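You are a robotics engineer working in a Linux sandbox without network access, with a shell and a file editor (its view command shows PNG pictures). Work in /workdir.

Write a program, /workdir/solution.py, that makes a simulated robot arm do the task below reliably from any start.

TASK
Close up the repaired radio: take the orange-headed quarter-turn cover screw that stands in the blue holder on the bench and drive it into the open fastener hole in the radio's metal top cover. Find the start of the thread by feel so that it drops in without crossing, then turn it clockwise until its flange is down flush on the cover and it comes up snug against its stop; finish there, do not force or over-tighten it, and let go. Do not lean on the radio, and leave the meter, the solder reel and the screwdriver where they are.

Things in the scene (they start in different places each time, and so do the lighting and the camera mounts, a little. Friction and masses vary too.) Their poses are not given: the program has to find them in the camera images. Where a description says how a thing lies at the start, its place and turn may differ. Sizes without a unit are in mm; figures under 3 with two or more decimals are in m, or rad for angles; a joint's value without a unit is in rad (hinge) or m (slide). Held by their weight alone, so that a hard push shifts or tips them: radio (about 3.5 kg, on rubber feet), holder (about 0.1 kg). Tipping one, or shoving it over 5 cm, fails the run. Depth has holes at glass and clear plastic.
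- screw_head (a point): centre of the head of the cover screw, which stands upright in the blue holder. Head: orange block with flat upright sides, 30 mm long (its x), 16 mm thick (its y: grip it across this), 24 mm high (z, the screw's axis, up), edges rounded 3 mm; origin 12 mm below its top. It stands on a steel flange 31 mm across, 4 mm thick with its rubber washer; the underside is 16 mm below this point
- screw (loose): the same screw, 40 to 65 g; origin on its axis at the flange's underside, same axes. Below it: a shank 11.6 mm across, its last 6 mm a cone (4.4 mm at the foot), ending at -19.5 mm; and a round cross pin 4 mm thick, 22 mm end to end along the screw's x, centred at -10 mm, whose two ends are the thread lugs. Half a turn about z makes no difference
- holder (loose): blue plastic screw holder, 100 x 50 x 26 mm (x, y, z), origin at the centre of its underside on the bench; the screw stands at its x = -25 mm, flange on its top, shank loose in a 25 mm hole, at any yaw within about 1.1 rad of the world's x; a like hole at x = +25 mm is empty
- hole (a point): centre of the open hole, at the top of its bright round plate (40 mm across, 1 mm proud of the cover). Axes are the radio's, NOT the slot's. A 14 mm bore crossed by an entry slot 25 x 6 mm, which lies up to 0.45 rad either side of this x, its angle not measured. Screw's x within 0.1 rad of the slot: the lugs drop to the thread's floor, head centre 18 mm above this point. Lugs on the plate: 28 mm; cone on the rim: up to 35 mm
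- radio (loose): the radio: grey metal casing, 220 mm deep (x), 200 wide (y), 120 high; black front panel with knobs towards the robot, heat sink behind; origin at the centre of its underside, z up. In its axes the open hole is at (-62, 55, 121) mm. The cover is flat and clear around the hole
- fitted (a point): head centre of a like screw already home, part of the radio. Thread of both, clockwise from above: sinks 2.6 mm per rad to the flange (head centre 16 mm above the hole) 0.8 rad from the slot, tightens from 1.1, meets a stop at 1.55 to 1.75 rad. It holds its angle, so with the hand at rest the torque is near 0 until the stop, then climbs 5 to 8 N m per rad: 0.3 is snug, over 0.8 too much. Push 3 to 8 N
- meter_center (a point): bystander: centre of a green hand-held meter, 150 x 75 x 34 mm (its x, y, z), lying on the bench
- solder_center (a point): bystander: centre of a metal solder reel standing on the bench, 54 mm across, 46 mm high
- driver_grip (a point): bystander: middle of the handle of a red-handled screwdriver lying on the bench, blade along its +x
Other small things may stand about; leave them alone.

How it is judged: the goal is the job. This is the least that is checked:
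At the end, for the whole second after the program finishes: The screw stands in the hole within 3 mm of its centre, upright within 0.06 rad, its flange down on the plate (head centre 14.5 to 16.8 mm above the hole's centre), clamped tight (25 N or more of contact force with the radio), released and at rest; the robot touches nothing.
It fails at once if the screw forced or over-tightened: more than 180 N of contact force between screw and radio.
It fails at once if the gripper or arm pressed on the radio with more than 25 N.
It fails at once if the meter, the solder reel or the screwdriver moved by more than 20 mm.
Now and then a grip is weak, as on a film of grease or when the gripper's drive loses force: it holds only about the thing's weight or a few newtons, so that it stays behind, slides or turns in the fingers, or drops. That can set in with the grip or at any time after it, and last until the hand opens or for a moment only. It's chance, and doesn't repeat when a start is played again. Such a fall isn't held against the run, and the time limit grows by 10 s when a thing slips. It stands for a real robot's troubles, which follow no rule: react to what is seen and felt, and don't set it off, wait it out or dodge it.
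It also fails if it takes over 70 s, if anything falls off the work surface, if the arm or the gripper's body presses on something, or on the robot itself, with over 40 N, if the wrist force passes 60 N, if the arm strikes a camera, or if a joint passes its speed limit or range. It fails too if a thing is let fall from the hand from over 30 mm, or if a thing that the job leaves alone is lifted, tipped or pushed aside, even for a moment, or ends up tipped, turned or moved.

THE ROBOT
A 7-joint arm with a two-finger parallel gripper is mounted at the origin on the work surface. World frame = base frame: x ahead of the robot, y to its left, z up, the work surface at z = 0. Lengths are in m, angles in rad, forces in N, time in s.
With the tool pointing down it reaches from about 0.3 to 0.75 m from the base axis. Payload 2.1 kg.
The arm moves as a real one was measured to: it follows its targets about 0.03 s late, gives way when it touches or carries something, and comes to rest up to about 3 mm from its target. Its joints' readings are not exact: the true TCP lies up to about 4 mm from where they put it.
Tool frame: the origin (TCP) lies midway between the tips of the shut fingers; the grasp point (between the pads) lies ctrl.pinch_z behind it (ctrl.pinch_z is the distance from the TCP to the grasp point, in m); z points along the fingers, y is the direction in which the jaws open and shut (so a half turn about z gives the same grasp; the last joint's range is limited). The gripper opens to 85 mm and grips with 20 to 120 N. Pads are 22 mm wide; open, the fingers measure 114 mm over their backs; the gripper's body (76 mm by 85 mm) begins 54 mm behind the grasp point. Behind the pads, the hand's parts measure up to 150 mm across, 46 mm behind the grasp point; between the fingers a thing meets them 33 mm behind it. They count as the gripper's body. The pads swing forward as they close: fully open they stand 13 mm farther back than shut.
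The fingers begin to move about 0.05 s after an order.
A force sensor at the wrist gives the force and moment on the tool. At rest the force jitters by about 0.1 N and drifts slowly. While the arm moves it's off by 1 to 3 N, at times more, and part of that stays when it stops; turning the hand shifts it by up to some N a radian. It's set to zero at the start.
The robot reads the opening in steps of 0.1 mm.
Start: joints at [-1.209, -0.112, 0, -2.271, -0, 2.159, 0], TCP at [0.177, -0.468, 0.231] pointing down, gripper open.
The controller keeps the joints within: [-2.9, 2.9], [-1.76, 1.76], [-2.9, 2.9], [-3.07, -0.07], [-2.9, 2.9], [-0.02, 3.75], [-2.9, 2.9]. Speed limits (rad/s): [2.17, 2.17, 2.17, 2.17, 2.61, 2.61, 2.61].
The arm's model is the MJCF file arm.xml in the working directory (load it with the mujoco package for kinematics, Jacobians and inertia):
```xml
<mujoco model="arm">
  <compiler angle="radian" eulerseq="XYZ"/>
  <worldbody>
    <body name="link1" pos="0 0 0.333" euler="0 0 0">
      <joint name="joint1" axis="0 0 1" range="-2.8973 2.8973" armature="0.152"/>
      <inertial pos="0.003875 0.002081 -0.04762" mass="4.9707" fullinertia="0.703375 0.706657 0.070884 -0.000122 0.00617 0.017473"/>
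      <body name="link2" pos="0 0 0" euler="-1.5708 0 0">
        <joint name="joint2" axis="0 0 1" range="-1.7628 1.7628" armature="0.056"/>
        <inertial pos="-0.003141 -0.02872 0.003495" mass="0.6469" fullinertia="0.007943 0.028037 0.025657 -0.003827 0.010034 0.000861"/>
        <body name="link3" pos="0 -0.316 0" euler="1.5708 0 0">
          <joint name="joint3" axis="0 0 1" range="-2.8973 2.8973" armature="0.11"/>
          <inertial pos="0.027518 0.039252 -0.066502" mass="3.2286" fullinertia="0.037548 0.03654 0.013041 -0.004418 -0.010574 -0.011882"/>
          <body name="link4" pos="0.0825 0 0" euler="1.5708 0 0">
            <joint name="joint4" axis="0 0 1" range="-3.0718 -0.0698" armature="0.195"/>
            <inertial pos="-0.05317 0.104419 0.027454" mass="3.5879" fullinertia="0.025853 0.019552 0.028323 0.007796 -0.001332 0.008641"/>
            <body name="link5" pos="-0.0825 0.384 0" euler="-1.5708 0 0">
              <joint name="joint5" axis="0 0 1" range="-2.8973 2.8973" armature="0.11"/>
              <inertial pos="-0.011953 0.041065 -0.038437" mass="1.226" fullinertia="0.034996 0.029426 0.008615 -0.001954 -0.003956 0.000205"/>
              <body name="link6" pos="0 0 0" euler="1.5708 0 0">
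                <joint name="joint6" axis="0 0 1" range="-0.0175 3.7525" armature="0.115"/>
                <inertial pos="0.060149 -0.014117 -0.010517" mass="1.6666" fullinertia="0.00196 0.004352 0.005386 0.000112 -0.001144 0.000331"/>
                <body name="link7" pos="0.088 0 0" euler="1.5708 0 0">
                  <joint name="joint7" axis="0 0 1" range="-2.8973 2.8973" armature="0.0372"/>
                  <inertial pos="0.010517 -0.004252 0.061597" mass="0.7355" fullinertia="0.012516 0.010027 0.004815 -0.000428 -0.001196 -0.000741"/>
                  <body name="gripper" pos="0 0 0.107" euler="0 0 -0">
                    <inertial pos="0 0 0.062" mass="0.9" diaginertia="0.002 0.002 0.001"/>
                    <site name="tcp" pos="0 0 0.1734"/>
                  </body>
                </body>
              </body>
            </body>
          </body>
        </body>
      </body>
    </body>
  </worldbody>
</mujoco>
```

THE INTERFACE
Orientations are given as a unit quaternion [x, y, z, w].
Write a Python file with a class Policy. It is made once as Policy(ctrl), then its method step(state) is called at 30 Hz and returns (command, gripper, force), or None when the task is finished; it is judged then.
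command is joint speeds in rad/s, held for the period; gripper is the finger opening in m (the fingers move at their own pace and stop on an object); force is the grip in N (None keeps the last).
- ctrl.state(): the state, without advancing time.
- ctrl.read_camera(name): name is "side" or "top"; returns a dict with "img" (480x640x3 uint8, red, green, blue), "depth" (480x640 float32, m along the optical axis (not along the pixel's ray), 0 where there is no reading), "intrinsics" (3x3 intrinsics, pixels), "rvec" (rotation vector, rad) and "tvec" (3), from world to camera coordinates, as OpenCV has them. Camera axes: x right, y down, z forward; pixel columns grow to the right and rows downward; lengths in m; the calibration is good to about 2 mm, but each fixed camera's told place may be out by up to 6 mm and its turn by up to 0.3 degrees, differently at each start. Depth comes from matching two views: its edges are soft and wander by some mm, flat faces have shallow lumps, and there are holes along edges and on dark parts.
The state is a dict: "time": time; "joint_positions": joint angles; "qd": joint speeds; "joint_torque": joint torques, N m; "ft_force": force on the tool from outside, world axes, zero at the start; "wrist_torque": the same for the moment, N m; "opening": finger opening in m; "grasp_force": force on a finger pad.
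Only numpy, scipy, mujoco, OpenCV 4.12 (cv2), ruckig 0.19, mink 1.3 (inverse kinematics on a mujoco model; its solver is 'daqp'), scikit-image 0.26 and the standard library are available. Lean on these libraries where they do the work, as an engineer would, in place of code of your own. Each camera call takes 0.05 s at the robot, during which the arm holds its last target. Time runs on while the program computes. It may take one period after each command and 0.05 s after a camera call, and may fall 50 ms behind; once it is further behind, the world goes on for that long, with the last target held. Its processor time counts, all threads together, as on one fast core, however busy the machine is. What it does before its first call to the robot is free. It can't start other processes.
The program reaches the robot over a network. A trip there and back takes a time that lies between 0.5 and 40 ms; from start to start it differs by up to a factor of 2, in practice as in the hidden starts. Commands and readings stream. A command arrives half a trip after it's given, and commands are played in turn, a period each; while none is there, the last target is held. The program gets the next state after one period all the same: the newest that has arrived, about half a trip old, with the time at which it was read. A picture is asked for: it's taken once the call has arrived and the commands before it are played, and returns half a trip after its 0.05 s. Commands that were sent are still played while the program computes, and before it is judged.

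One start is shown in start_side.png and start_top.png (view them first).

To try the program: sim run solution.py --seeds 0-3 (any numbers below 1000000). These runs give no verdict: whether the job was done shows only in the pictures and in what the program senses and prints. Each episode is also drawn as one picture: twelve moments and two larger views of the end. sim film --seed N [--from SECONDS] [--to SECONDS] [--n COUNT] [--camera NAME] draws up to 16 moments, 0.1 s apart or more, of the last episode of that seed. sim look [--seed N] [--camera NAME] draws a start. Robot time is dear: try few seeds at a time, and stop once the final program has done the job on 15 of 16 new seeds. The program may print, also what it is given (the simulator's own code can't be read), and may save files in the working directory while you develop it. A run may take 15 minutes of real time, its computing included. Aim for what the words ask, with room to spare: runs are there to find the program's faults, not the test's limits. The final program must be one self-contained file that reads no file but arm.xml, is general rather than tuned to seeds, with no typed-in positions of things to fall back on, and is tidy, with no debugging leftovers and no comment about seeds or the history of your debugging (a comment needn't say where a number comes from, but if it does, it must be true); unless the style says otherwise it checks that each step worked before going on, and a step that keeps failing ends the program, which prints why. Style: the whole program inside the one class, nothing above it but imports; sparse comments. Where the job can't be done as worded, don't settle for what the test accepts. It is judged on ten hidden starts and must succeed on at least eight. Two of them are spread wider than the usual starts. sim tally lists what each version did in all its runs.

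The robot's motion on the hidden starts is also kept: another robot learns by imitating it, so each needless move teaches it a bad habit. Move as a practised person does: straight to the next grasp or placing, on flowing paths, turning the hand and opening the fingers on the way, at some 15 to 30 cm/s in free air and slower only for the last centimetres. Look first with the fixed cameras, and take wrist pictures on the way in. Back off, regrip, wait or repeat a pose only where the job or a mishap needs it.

View /workdir/start_side.png

View /workdir/start_top.png

```bash
cd /workdir; ls -la; sim --help; sim run --help; nproc
```

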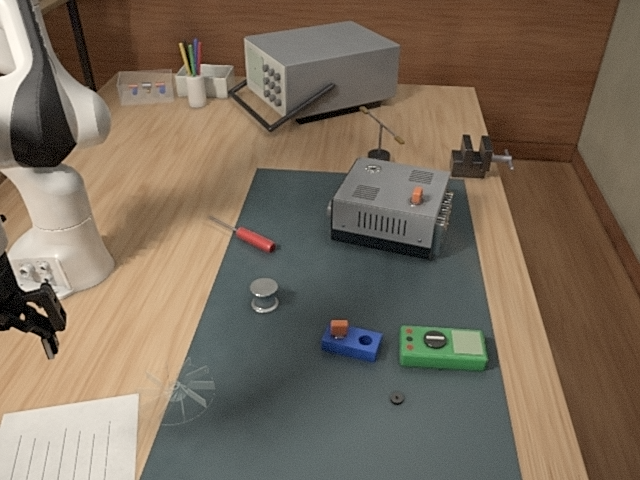

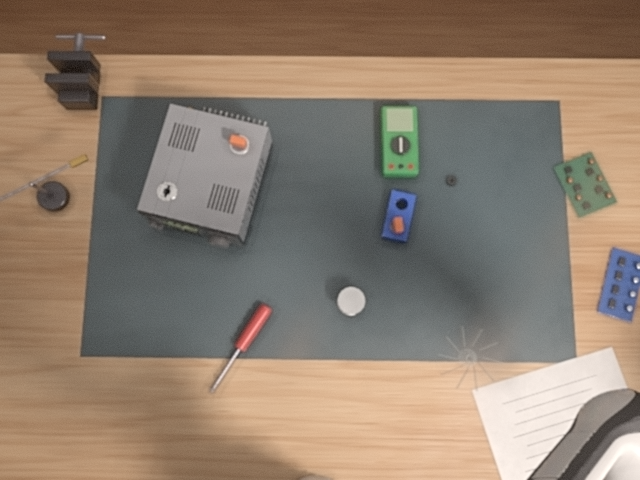

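```text
total 856
drwxr-xr-x  3 agent agent   4096 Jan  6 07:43 .
drwxr-xr-x 23 root  root    4096 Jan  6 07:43 ..
-rw-r--r--  1 agent agent   2529 Jan  1  1970 arm.xml
drwxr-xr-x  2 agent agent   4096 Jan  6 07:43 pics
-rw-r--r--  1 agent agent 466203 Jan  1  1970 start_side.png
-rw-r--r--  1 agent agent 391019 Jan  1  1970 start_top.png
usage: sim [-h] {run,look,film,tally} ...

positional arguments:
  {run,look,film,tally}

options:
  -h, --help            show this help message and exit
usage: sim run [-h] [--seeds SEEDS] [--film] program

positional arguments:
  program

options:
  -h, --help     show this help message and exit
  --seeds SEEDS
  --film
4
```

```bash
cd /workdir; mkdir -p data; cat > cap.py <<'E'
import numpy as np, pickle, time, os
class Policy:
    def __init__(s, ctrl):
        s.c=ctrl
        d={'pinch':ctrl.pinch_z,'state':ctrl.state()}
        d['top']=[ctrl.read_camera('top') for i in range(3)]
        d['side']=[ctrl.read_camera('side') for i in range(3)]
        print(d['state'], d['pinch'], ctrl.state()['time'], [a for a in dir(ctrl) if not a.startswith('_')])
        n=len(os.listdir('data'))
        pickle.dump(d,open('data/c%d_%d.pkl'%(n,os.getpid()),'wb'))
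    def step(s, st): return None
E
sim run cap.py --seeds 0-7; ls data pics; sim look --help; sim film --help
```

```text
seed 0: ran (1.83 s)
  peaks (forces smoothed over 0.04 s; joint_speed as a share of its limit): {'wrist_N': 0.05, 'joint_speed': 0.0}
  printed:
    {'time': 0.0, 'joint_positions': array([-1.20900243e+00, -1.11828036e-01,  4.44230369e-06, -2.27265232e+00,
           -7.40522148e-05,  2.15956056e+00,  1.18555678e-05]), 'qd': array([-0.00280514, -0.00108551, -0.00266928, -0.00016912,  0.00116257,
            0.00495796,  0.00040506]), 'joint_torque': array([-1.44548522e-02, -2.65646722e+01, -1.22440799e-01,  2.32153293e+01,
            5.85282360e-01,  2.66867770e+00,  1.07445117e-01]), 'ft_force': array([0., 0., 0.]), 'wrist_torque': array([-0.00338372, -0.00218871, -0.00508965]), 'grasp_force': 0.0, 'opening': 0.08535} 0.0187 0.5167 ['Unreachable', 'pinch_z', 'read_camera', 'state']
seed 1: ran (1.8 s)
  peaks (forces smoothed over 0.04 s; joint_speed as a share of its limit): {'wrist_N': 0.05, 'joint_speed': 0.0}
  printed:
    {'time': 0.0, 'joint_positions': array([-1.20899963e+00, -1.11825477e-01,  5.48275369e-07, -2.27265510e+00,
           -7.32634410e-05,  2.15956795e+00,  6.33649937e-06]), 'qd': array([-2.39603956e-03, -4.65333269e-05,  2.66828056e-03,  2.25112441e-03,
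            1.51375158e-03,  2.83438274e-03,  1.20657257e-03]), 'joint_torque': array([-1.24394192e-02, -2.65496755e+01, -1.15231321e-01,  2.32331813e+01,
            5.98641262e-01,  2.67443749e+00,  1.07210309e-01]), 'ft_force': array([0., 0., 0.]), 'wrist_torque': array([ 0.00502252, -0.01149129,  0.00339981]), 'grasp_force': 0.0, 'opening': 0.08535} 0.0187 0.4833 ['Unreachable', 'pinch_z', 'read_camera', 'state']
seed 2: ran (1.75 s)
  peaks (forces smoothed over 0.04 s; joint_speed as a share of its limit): {'wrist_N': 0.05, 'joint_speed': 0.0}
  printed:
    {'time': 0.0, 'joint_positions': array([-1.20899588e+00, -1.11825382e-01,  2.34413186e-06, -2.27265258e+00,
           -7.63013323e-05,  2.15957019e+00,  8.19736097e-06]), 'qd': array([ 0.00173648,  0.00106969,  0.00132426, -0.00220869,  0.00116839,
            0.00140689,  0.00034178]), 'joint_torque': array([-1.47253991e-02, -2.65634408e+01, -1.37645129e-01,  2.32151658e+01,
            5.89390876e-01,  2.66969550e+00,  9.12237764e-02]), 'ft_force': array([0., 0., 0.]), 'wrist_torque': array([ 0.0012649 ,  0.00659908, -0.00359411]), 'grasp_force': 0.0, 'opening': 0.08535} 0.0187 0.4417 ['Unreachable', 'pinch_z', 'read_camera', 'state']
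seed 3: ran (1.8 s)
  peaks (forces smoothed over 0.04 s; joint_speed as a share of its limit): {'wrist_N': 0.05, 'joint_speed': 0.0}
  printed:
    {'time': 0.0, 'joint_positions': array([-1.20899858e+00, -1.11825884e-01, -4.44741919e-07, -2.27265289e+00,
           -6.95053808e-05,  2.15956647e+00,  9.07783403e-06]), 'qd': array([ 2.76144061e-04,  1.62184339e-03, -9.04419472e-04, -1.55731161e-03,
           -1.87014093e-04, -9.91430095e-04, -2.30593046e-05]), 'joint_torque': array([ 5.00197007e-04, -2.65570366e+01, -1.29815499e-01,  2.32014699e+01,
            5.89000988e-01,  2.67839999e+00,  1.10340192e-01]), 'ft_force': array([0., 0., 0.]), 'wrist_torque': array([-0.0033427 , -0.00464696, -0.00710601]), 'grasp_force': 0.0, 'opening': 0.08535} 0.0187 0.4833 ['Unreachable', 'pinch_z', 'read_camera', 'state']
seed 4: ran (1.74 s)
  peaks (forces smoothed over 0.04 s; joint_speed as a share of its limit): {'wrist_N': 0.05, 'joint_speed': 0.0}
  printed:
    {'time': 0.0, 'joint_positions': array([-1.20899898e+00, -1.11825360e-01,  1.55565061e-06, -2.27265066e+00,
           -7.26809808e-05,  2.15956628e+00,  3.01851293e-06]), 'qd': array([-8.16374287e-04, -1.16921769e-03, -1.63669483e-03,  4.90686717e-04,
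            8.85969104e-04,  1.50394243e-04, -3.03130050e-05]), 'joint_torque': array([-9.34355994e-03, -2.65755777e+01, -1.35295793e-01,  2.32179160e+01,
            5.82178787e-01,  2.68943840e+00,  8.75908190e-02]), 'ft_force': array([0., 0., 0.]), 'wrist_torque': array([ 0.01319883, -0.00947995,  0.01417403]), 'grasp_force': 0.0, 'opening': 0.08535} 0.0187 0.4333 ['Unreachable', 'pinch_z', 'read_camera', 'state']
seed 5: ran (1.8 s)
  peaks (forces smoothed over 0.04 s; joint_speed as a share of its limit): {'wrist_N': 0.05, 'joint_speed': 0.0}
  printed:
    {'time': 0.0, 'joint_positions': array([-1.20899837e+00, -1.11828321e-01,  8.29607595e-07, -2.27265715e+00,
           -7.21505501e-05,  2.15956278e+00,  2.17280538e-06]), 'qd': array([-0.0013797 , -0.00240678,  0.00049842, -0.00021273,  0.00104615,
           -0.00281767, -0.00165235]), 'joint_torque': array([-3.08845890e-03, -2.65792201e+01, -1.21551047e-01,  2.31945670e+01,
            5.79472590e-01,  2.66597109e+00,  1.13565059e-01]), 'ft_force': array([0., 0., 0.]), 'wrist_torque': array([-0.00111545,  0.00298571,  0.00478613]), 'grasp_force': 0.0, 'opening': 0.08535} 0.0187 0.4833 ['Unreachable', 'pinch_z', 'read_camera', 'state']
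seed 6: ran (1.72 s)
  peaks (forces smoothed over 0.04 s; joint_speed as a share of its limit): {'wrist_N': 0.05, 'joint_speed': 0.0}
  printed:
    {'time': 0.0, 'joint_positions': array([-1.20900268e+00, -1.11828779e-01,  7.28753482e-07, -2.27265409e+00,
           -7.72292802e-05,  2.15956970e+00,  7.00395895e-06]), 'qd': array([ 1.76934635e-04, -1.38822952e-03, -1.24508595e-03,  6.97621700e-04,
            3.82398259e-04, -2.05297321e-05,  2.34628434e-04]), 'joint_torque': array([ 3.37440021e-03, -2.65504526e+01, -1.21800789e-01,  2.32180196e+01,
            5.72845915e-01,  2.67738263e+00,  9.67398802e-02]), 'ft_force': array([0., 0., 0.]), 'wrist_torque': array([0.00580674, 0.00211314, 0.00269321]), 'grasp_force': 0.0, 'opening': 0.08535} 0.0187 0.4167 ['Unreachable', 'pinch_z', 'read_camera', 'state']
seed 7: ran (1.72 s)
  peaks (forces smoothed over 0.04 s; joint_speed as a share of its limit): {'wrist_N': 0.05, 'joint_speed': 0.0}
  printed:
    {'time': 0.0, 'joint_positions': array([-1.20900165e+00, -1.11825265e-01,  1.33811552e-07, -2.27265823e+00,
           -7.26584716e-05,  2.15956368e+00,  6.85718794e-06]), 'qd': array([ 0.00011915,  0.00031871,  0.00194353, -0.00177247,  0.00084392,
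            0.00180531, -0.00107797]), 'joint_torque': array([ 1.63169624e-02, -2.65738396e+01, -1.46742675e-01,  2.32318975e+01,
            5.81076142e-01,  2.65255468e+00,  1.08547346e-01]), 'ft_force': array([0., 0., 0.]), 'wrist_torque': array([-0.00708814,  0.00474682,  0.01285943]), 'grasp_force': 0.0, 'opening': 0.08535} 0.0187 0.4167 ['Unreachable', 'pinch_z', 'read_camera', 'state']
8 run
data:
c0_918.pkl
c1_917.pkl
c2_916.pkl
c3_912.pkl
c4_2113.pkl
c5_2107.pkl
c6_2110.pkl
c7_2116.pkl

pics:
usage: sim look [-h] [--seed SEED] [--camera CAMERA]

options:
  -h, --help       show this help message and exit
  --seed SEED
  --camera CAMERA
usage: sim film [-h] [--seed SEED] [--from START] [--to STOP] [--n N]
                [--camera CAMERA]

options:
  -h, --help       show this help message and exit
  --seed SEED
  --from START
  --to STOP
  --n N
  --camera CAMERA
```

```bash
cd /workdir; cat > v.py <<'E'
import pickle,glob,numpy as np,cv2
fs=sorted(glob.glob('data/c*.pkl'))
T=[];S=[]
for f in fs:
    d=pickle.load(open(f,'rb'))
    for n in('top','side'):
        c=d[n][0];R=cv2.Rodrigues(np.array(c['rvec']))[0]
        print(f,n,(-R.T@np.ravel(c['tvec'])).round(3),R[2].round(3),c['intrinsics'][[0,1,0,1],[0,1,2,2]].round(1))
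    T.append(d['top'][0]['img']);S.append(d['side'][0]['img'])
g=lambda L:np.vstack([np.hstack(L[i:i+3]) for i in (0,3,6)])[:,:,::-1]
d=pickle.load(open(fs[0],'rb'))
def dv(D,a,b): return cv2.applyColorMap((np.clip((D-a)/(b-a),0,1)*255).astype('uint8'),cv2.COLORMAP_JET)
D=d['top'][0]['depth'];m=np.median(D)
T.append(dv(D,m-.2,m+.05));S.append(dv(d['side'][0]['depth'],.5,1.5))
cv2.imwrite('pics/T.png',g(T));cv2.imwrite('pics/S.png',g(S))
E
python v.py
```

View /workdir/pics/T.png

View /workdir/pics/S.png

```text
data/c0_918.pkl top [3.020e-01 1.000e-03 1.246e+00] [ 0.201  0.001 -0.98 ] [600.9 600.9 314.7 232.6]
data/c0_918.pkl side [ 0.589 -0.914  0.79 ] [-0.044  0.798 -0.601] [592.8 592.8 329.1 250.8]
data/c1_917.pkl top [0.313 0.017 1.252] [ 0.196 -0.025 -0.98 ] [600.9 600.9 314.7 232.6]
data/c1_917.pkl side [ 0.585 -0.91   0.812] [-0.03   0.783 -0.622] [592.8 592.8 329.1 250.8]
data/c2_916.pkl top [3.260e-01 1.000e-03 1.253e+00] [ 0.166  0.01  -0.986] [600.9 600.9 314.7 232.6]
data/c2_916.pkl side [ 0.569 -0.904  0.777] [-0.037  0.801 -0.598] [592.8 592.8 329.1 250.8]
data/c3_912.pkl top [ 0.319 -0.01   1.225] [ 0.193 -0.003 -0.981] [600.9 600.9 314.7 232.6]
data/c3_912.pkl side [ 0.589 -0.928  0.776] [-0.043  0.806 -0.59 ] [592.8 592.8 329.1 250.8]
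data/c4_2113.pkl top [ 0.339 -0.014  1.24 ] [ 0.177 -0.001 -0.984] [600.9 600.9 314.7 232.6]
data/c4_2113.pkl side [ 0.59  -0.928  0.789] [-0.057  0.808 -0.586] [592.8 592.8 329.1 250.8]
data/c5_2107.pkl top [ 0.303 -0.013  1.25 ] [ 0.202  0.015 -0.979] [600.9 600.9 314.7 232.6]
data/c5_2107.pkl side [ 0.605 -0.941  0.805] [-0.08   0.798 -0.597] [592.8 592.8 329.1 250.8]
data/c6_2110.pkl top [0.312 0.012 1.237] [ 0.189 -0.019 -0.982] [600.9 600.9 314.7 232.6]
data/c6_2110.pkl side [ 0.572 -0.917  0.796] [-0.038  0.806 -0.59 ] [592.8 592.8 329.1 250.8]
data/c7_2116.pkl top [ 0.299 -0.009  1.23 ] [ 0.205  0.017 -0.979] [600.9 600.9 314.7 232.6]
data/c7_2116.pkl side [ 0.571 -0.933  0.797] [-0.045  0.798 -0.6  ] [592.8 592.8 329.1 250.8]
```

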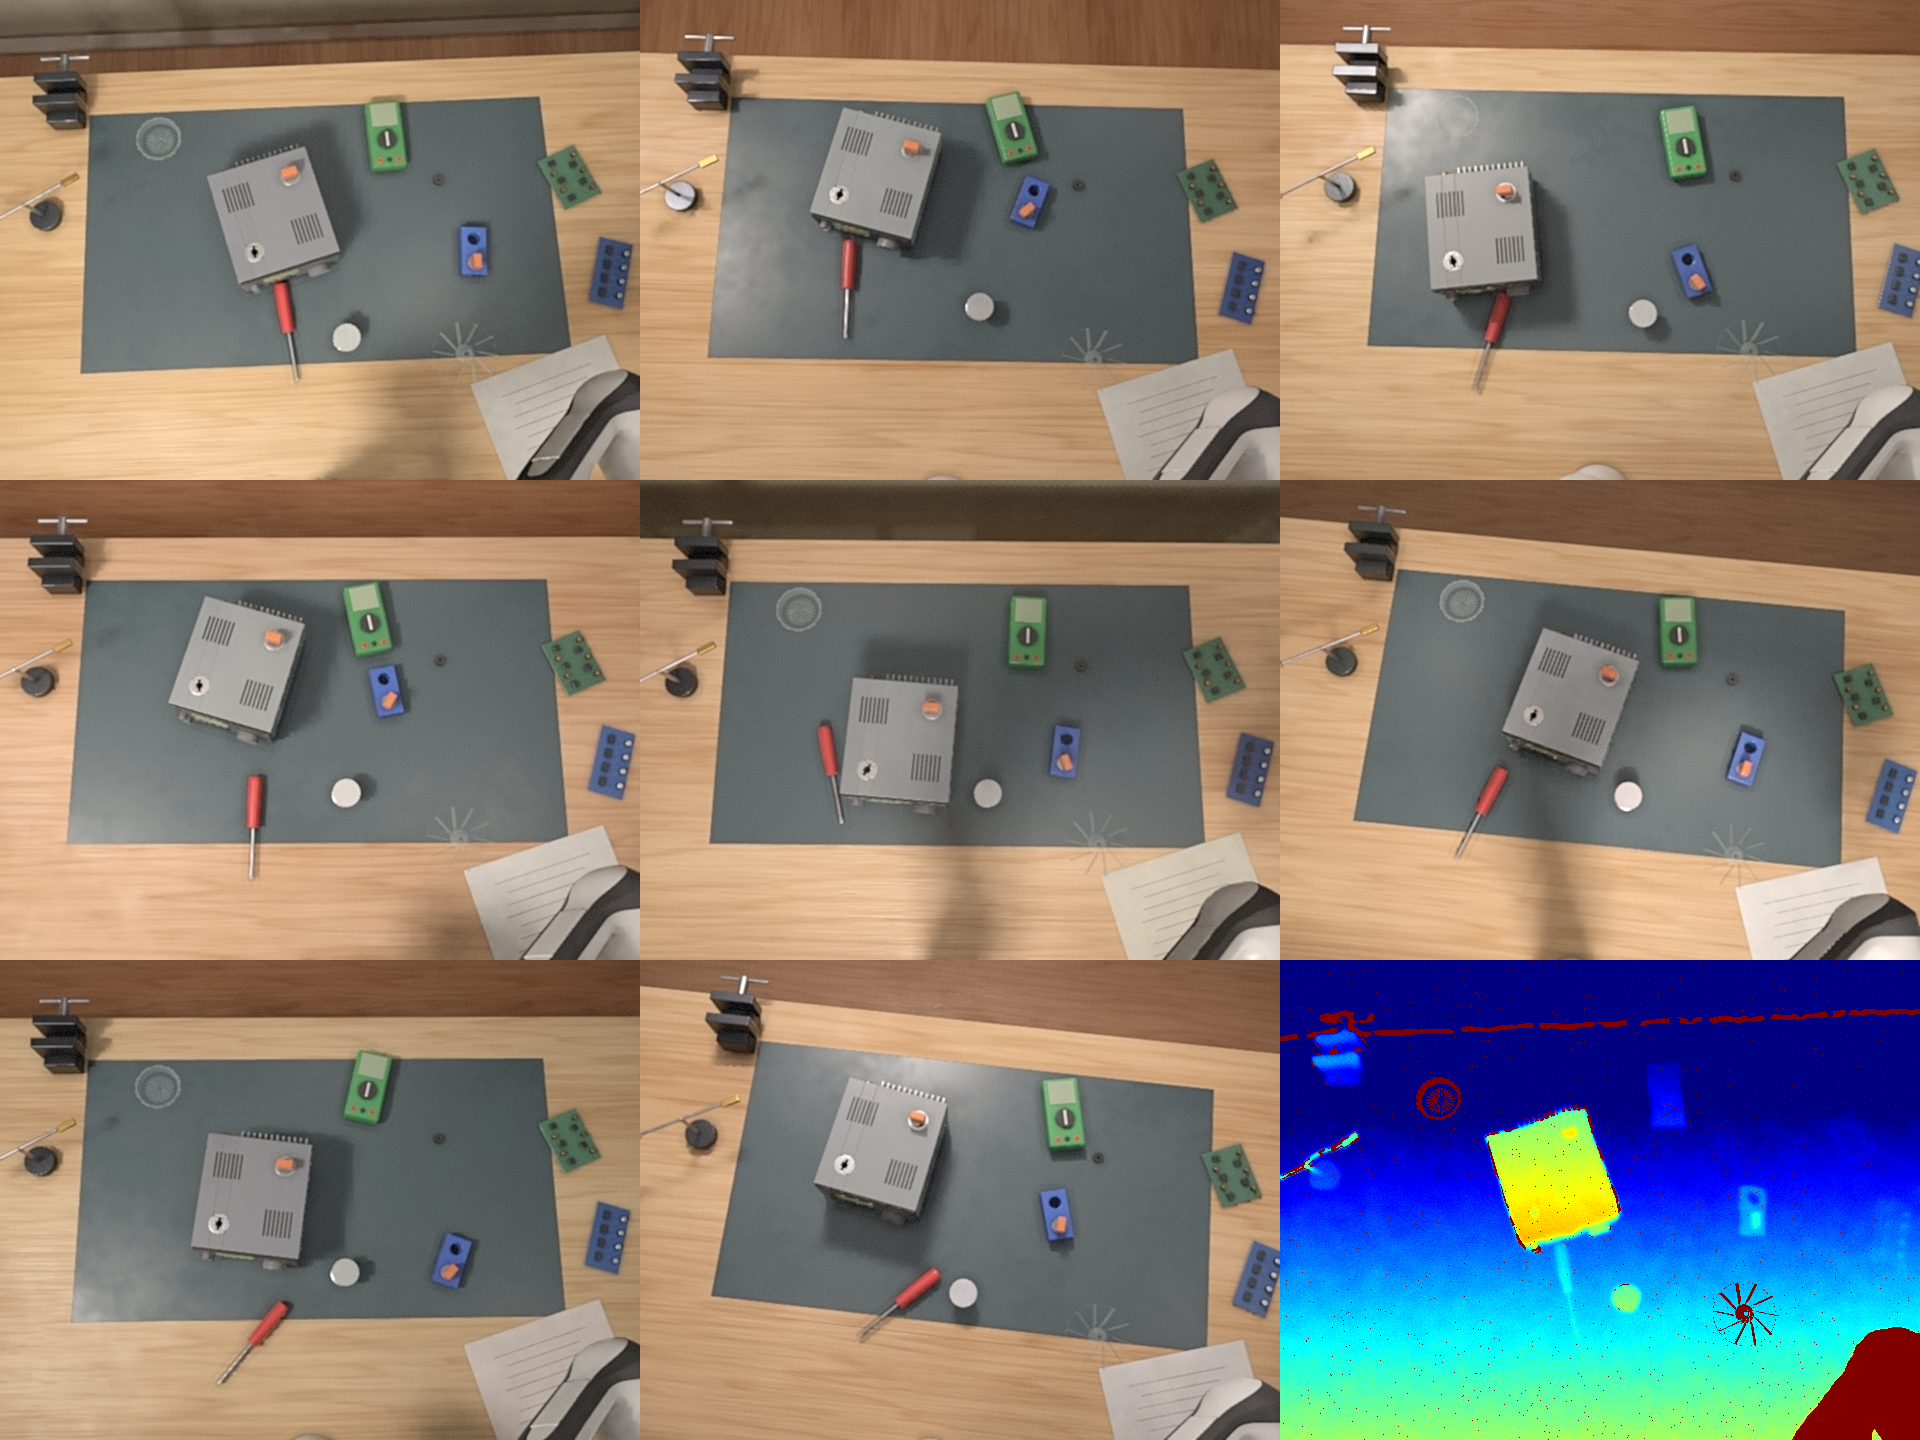

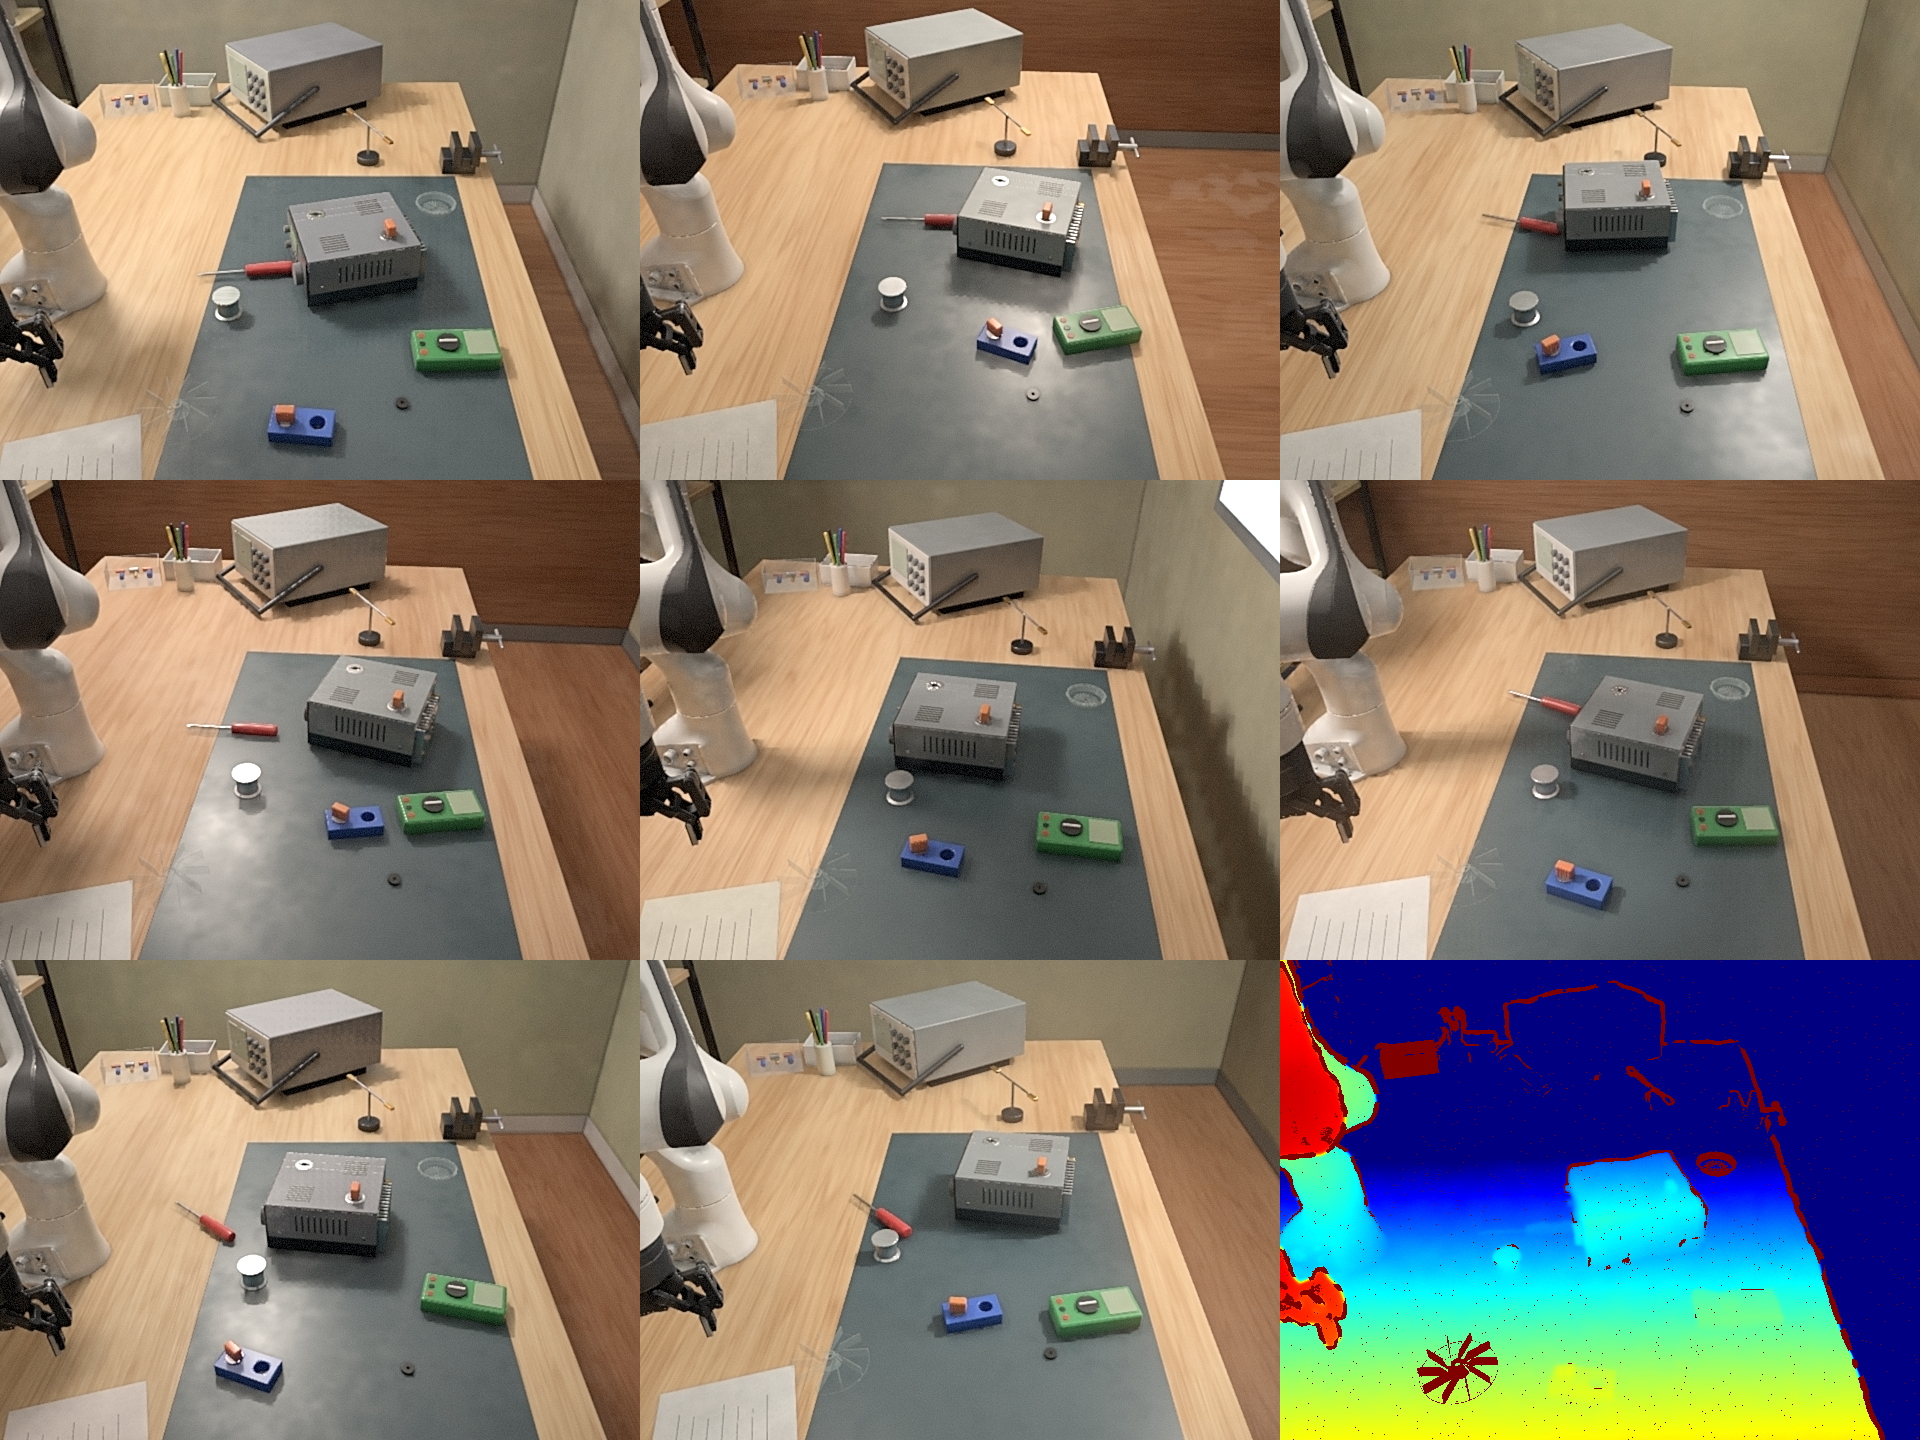

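```bash
cd /workdir; cat > v2.py <<'E'
import pickle,glob,numpy as np,cv2
np.set_printoptions(precision=4,suppress=True,linewidth=160)
fs=sorted(glob.glob('data/c*.pkl'))
def cloud(c,D):
    K=c['intrinsics'];R=cv2.Rodrigues(np.array(c['rvec']))[0];o=-R.T@np.ravel(c['tvec'])
    v,u=np.mgrid[:480,:640]
    P=np.stack([(u-K[0,2])/K[0,0]*D,(v-K[1,2])/K[1,1]*D,D],-1)@R+o
    return P,R,o
rows=[];res=[]
for f in fs:
    d=pickle.load(open(f,'rb'));row=[];rr=[]
    for n in('top','side'):
        c=d[n][0];D=c['depth'];P,R,o=cloud(c,D)
        m=(D>0)&(abs(P[...,2])<.015)&(P[...,0]>.15)&(P[...,0]<.8)&(abs(P[...,1])<.55)
        Q=P[m];A=np.c_[Q[:,0]-.5,Q[:,1],np.ones(len(Q))];k=np.ones(len(Q),bool)
        for i in range(4):
            w=np.linalg.lstsq(A[k],Q[k,2],rcond=None)[0];r=Q[:,2]-A@w;k=abs(r)<2.5*r[k].std()
        Z=P[...,2]-((P[...,0]-.5)*w[0]+P[...,1]*w[1]+w[2])
        top=(abs(Z-.12)<.008)&(P[...,0]>.35)&(P[...,0]<.75)&(abs(P[...,1])<.4)
        print(f,n,w*1e3,r[k].std()*1e3,np.median(Z[top]),'frame diff',np.median(abs(D-d[n][1]['depth'])[m]),(c['img'].astype(float)-d[n][1]['img']).std())
        rr.append(cv2.applyColorMap((np.clip(Z/.012+.5,0,1)*255).astype('uint8'),cv2.COLORMAP_JET))
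        K=c['intrinsics']
        if n=='top':
            t=cv2.morphologyEx(top.astype('uint8'),cv2.MORPH_CLOSE,np.ones((5,5)));nn,L,s,_=cv2.connectedComponentsWithStats(t);t=(L==1+s[1:,4].argmax())&top
            (cx,cy),_,a=cv2.minAreaRect(P[t][:,:2].astype('f4'));a=np.radians((a+45)%90-45)
            hole=np.array([cx-.062*np.cos(a)-.055*np.sin(a),cy-.062*np.sin(a)+.055*np.cos(a),.121])
            I=c['img'].astype(int);om=(I[...,0]>I[...,1]*1.4)&(I[...,1]>I[...,2]*1.2)&(Z>.035)&(Z<.07)&(P[...,1]<0)&(P[...,0]<.7)
            sc=np.median(P[om],0)
        for p in(hole,sc):
            x=K@(R@(p-o));u,v=(x[:2]/x[2]).round().astype(int)
            row.append(cv2.resize(c['img'][v-20:v+20,u-20:u+20,::-1],None,fx=6,fy=6,interpolation=cv2.INTER_NEAREST))
    rows.append(np.vstack(row));res.append(np.vstack(rr))
cv2.imwrite('pics/a.png',np.hstack(rows));cv2.imwrite('pics/b.png',np.hstack(res[:3]))
E
python v2.py
```

View /workdir/pics/a.png

View /workdir/pics/b.png

```text
data/c0_918.pkl top [-0.484   4.8766 -2.6125] 2.7415533772370586 0.11940820658074443 frame diff 0.0025241375 2.963066948273084
data/c0_918.pkl side [-2.8682 -0.5636 -1.7702] 2.017694164603789 0.11953085562814153 frame diff 0.002277106 4.197807682258964
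data/c1_917.pkl top [ 4.0121 -0.0373  5.8184] 2.6978472596038334 0.11893163474556143 frame diff 0.0024949312 3.0139817092155927
data/c1_917.pkl side [ 4.6977  1.114  -0.3488] 2.035190806956236 0.11996990940498847 frame diff 0.002254784 4.3799124748353
data/c2_916.pkl top [ 0.0988 -3.7953  1.888 ] 2.7364103528183015 0.11999333221536672 frame diff 0.0025274754 2.8023998765210014
data/c2_916.pkl side [ 0.2992 -5.1958 -7.4462] 1.9733895467331926 0.11941736339097207 frame diff 0.0022776127 4.028505154618626
data/c3_912.pkl top [0.3254 1.0524 3.1759] 2.617864202063747 0.11946435095712064 frame diff 0.0024352074 2.835890208271937
data/c3_912.pkl side [-4.8482  2.8249  2.2487] 2.0355276626260013 0.11999299435140251 frame diff 0.0022382736 4.668609533500263
data/c4_2113.pkl top [ 1.515  -4.6101 -3.6884] 2.6785414151237514 0.11984550442730568 frame diff 0.0024743676 3.198412812184908
data/c4_2113.pkl side [ 4.5613 -1.866   1.639 ] 1.9983848573699412 0.1204529454703377 frame diff 0.0022902489 4.572934724551146
data/c5_2107.pkl top [-0.3254 -0.58   -3.7629] 2.7322623204897583 0.11918428316139026 frame diff 0.0025435686 2.9584575100031048
data/c5_2107.pkl side [-1.9082  2.1561  1.4532] 2.0622760651641907 0.1197912985103294 frame diff 0.0023270845 4.428661354099655
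data/c6_2110.pkl top [ 0.2972  0.0959 -1.6175] 2.7129111514656756 0.11931400538902975 frame diff 0.0024861097 3.0943503170462043
data/c6_2110.pkl side [1.6776 2.0882 5.2373] 1.9724487084628495 0.11995944713843434 frame diff 0.0022389889 4.208960611100867
data/c7_2116.pkl top [ 4.0302 -1.0299  1.0739] 2.645741100611468 0.1193588021709617 frame diff 0.0024629831 2.850513125903081
data/c7_2116.pkl side [ 1.0697 -0.4139  0.378 ] 2.09052457113733 0.11917656591221507 frame diff 0.0022715926 3.889167755541756
```

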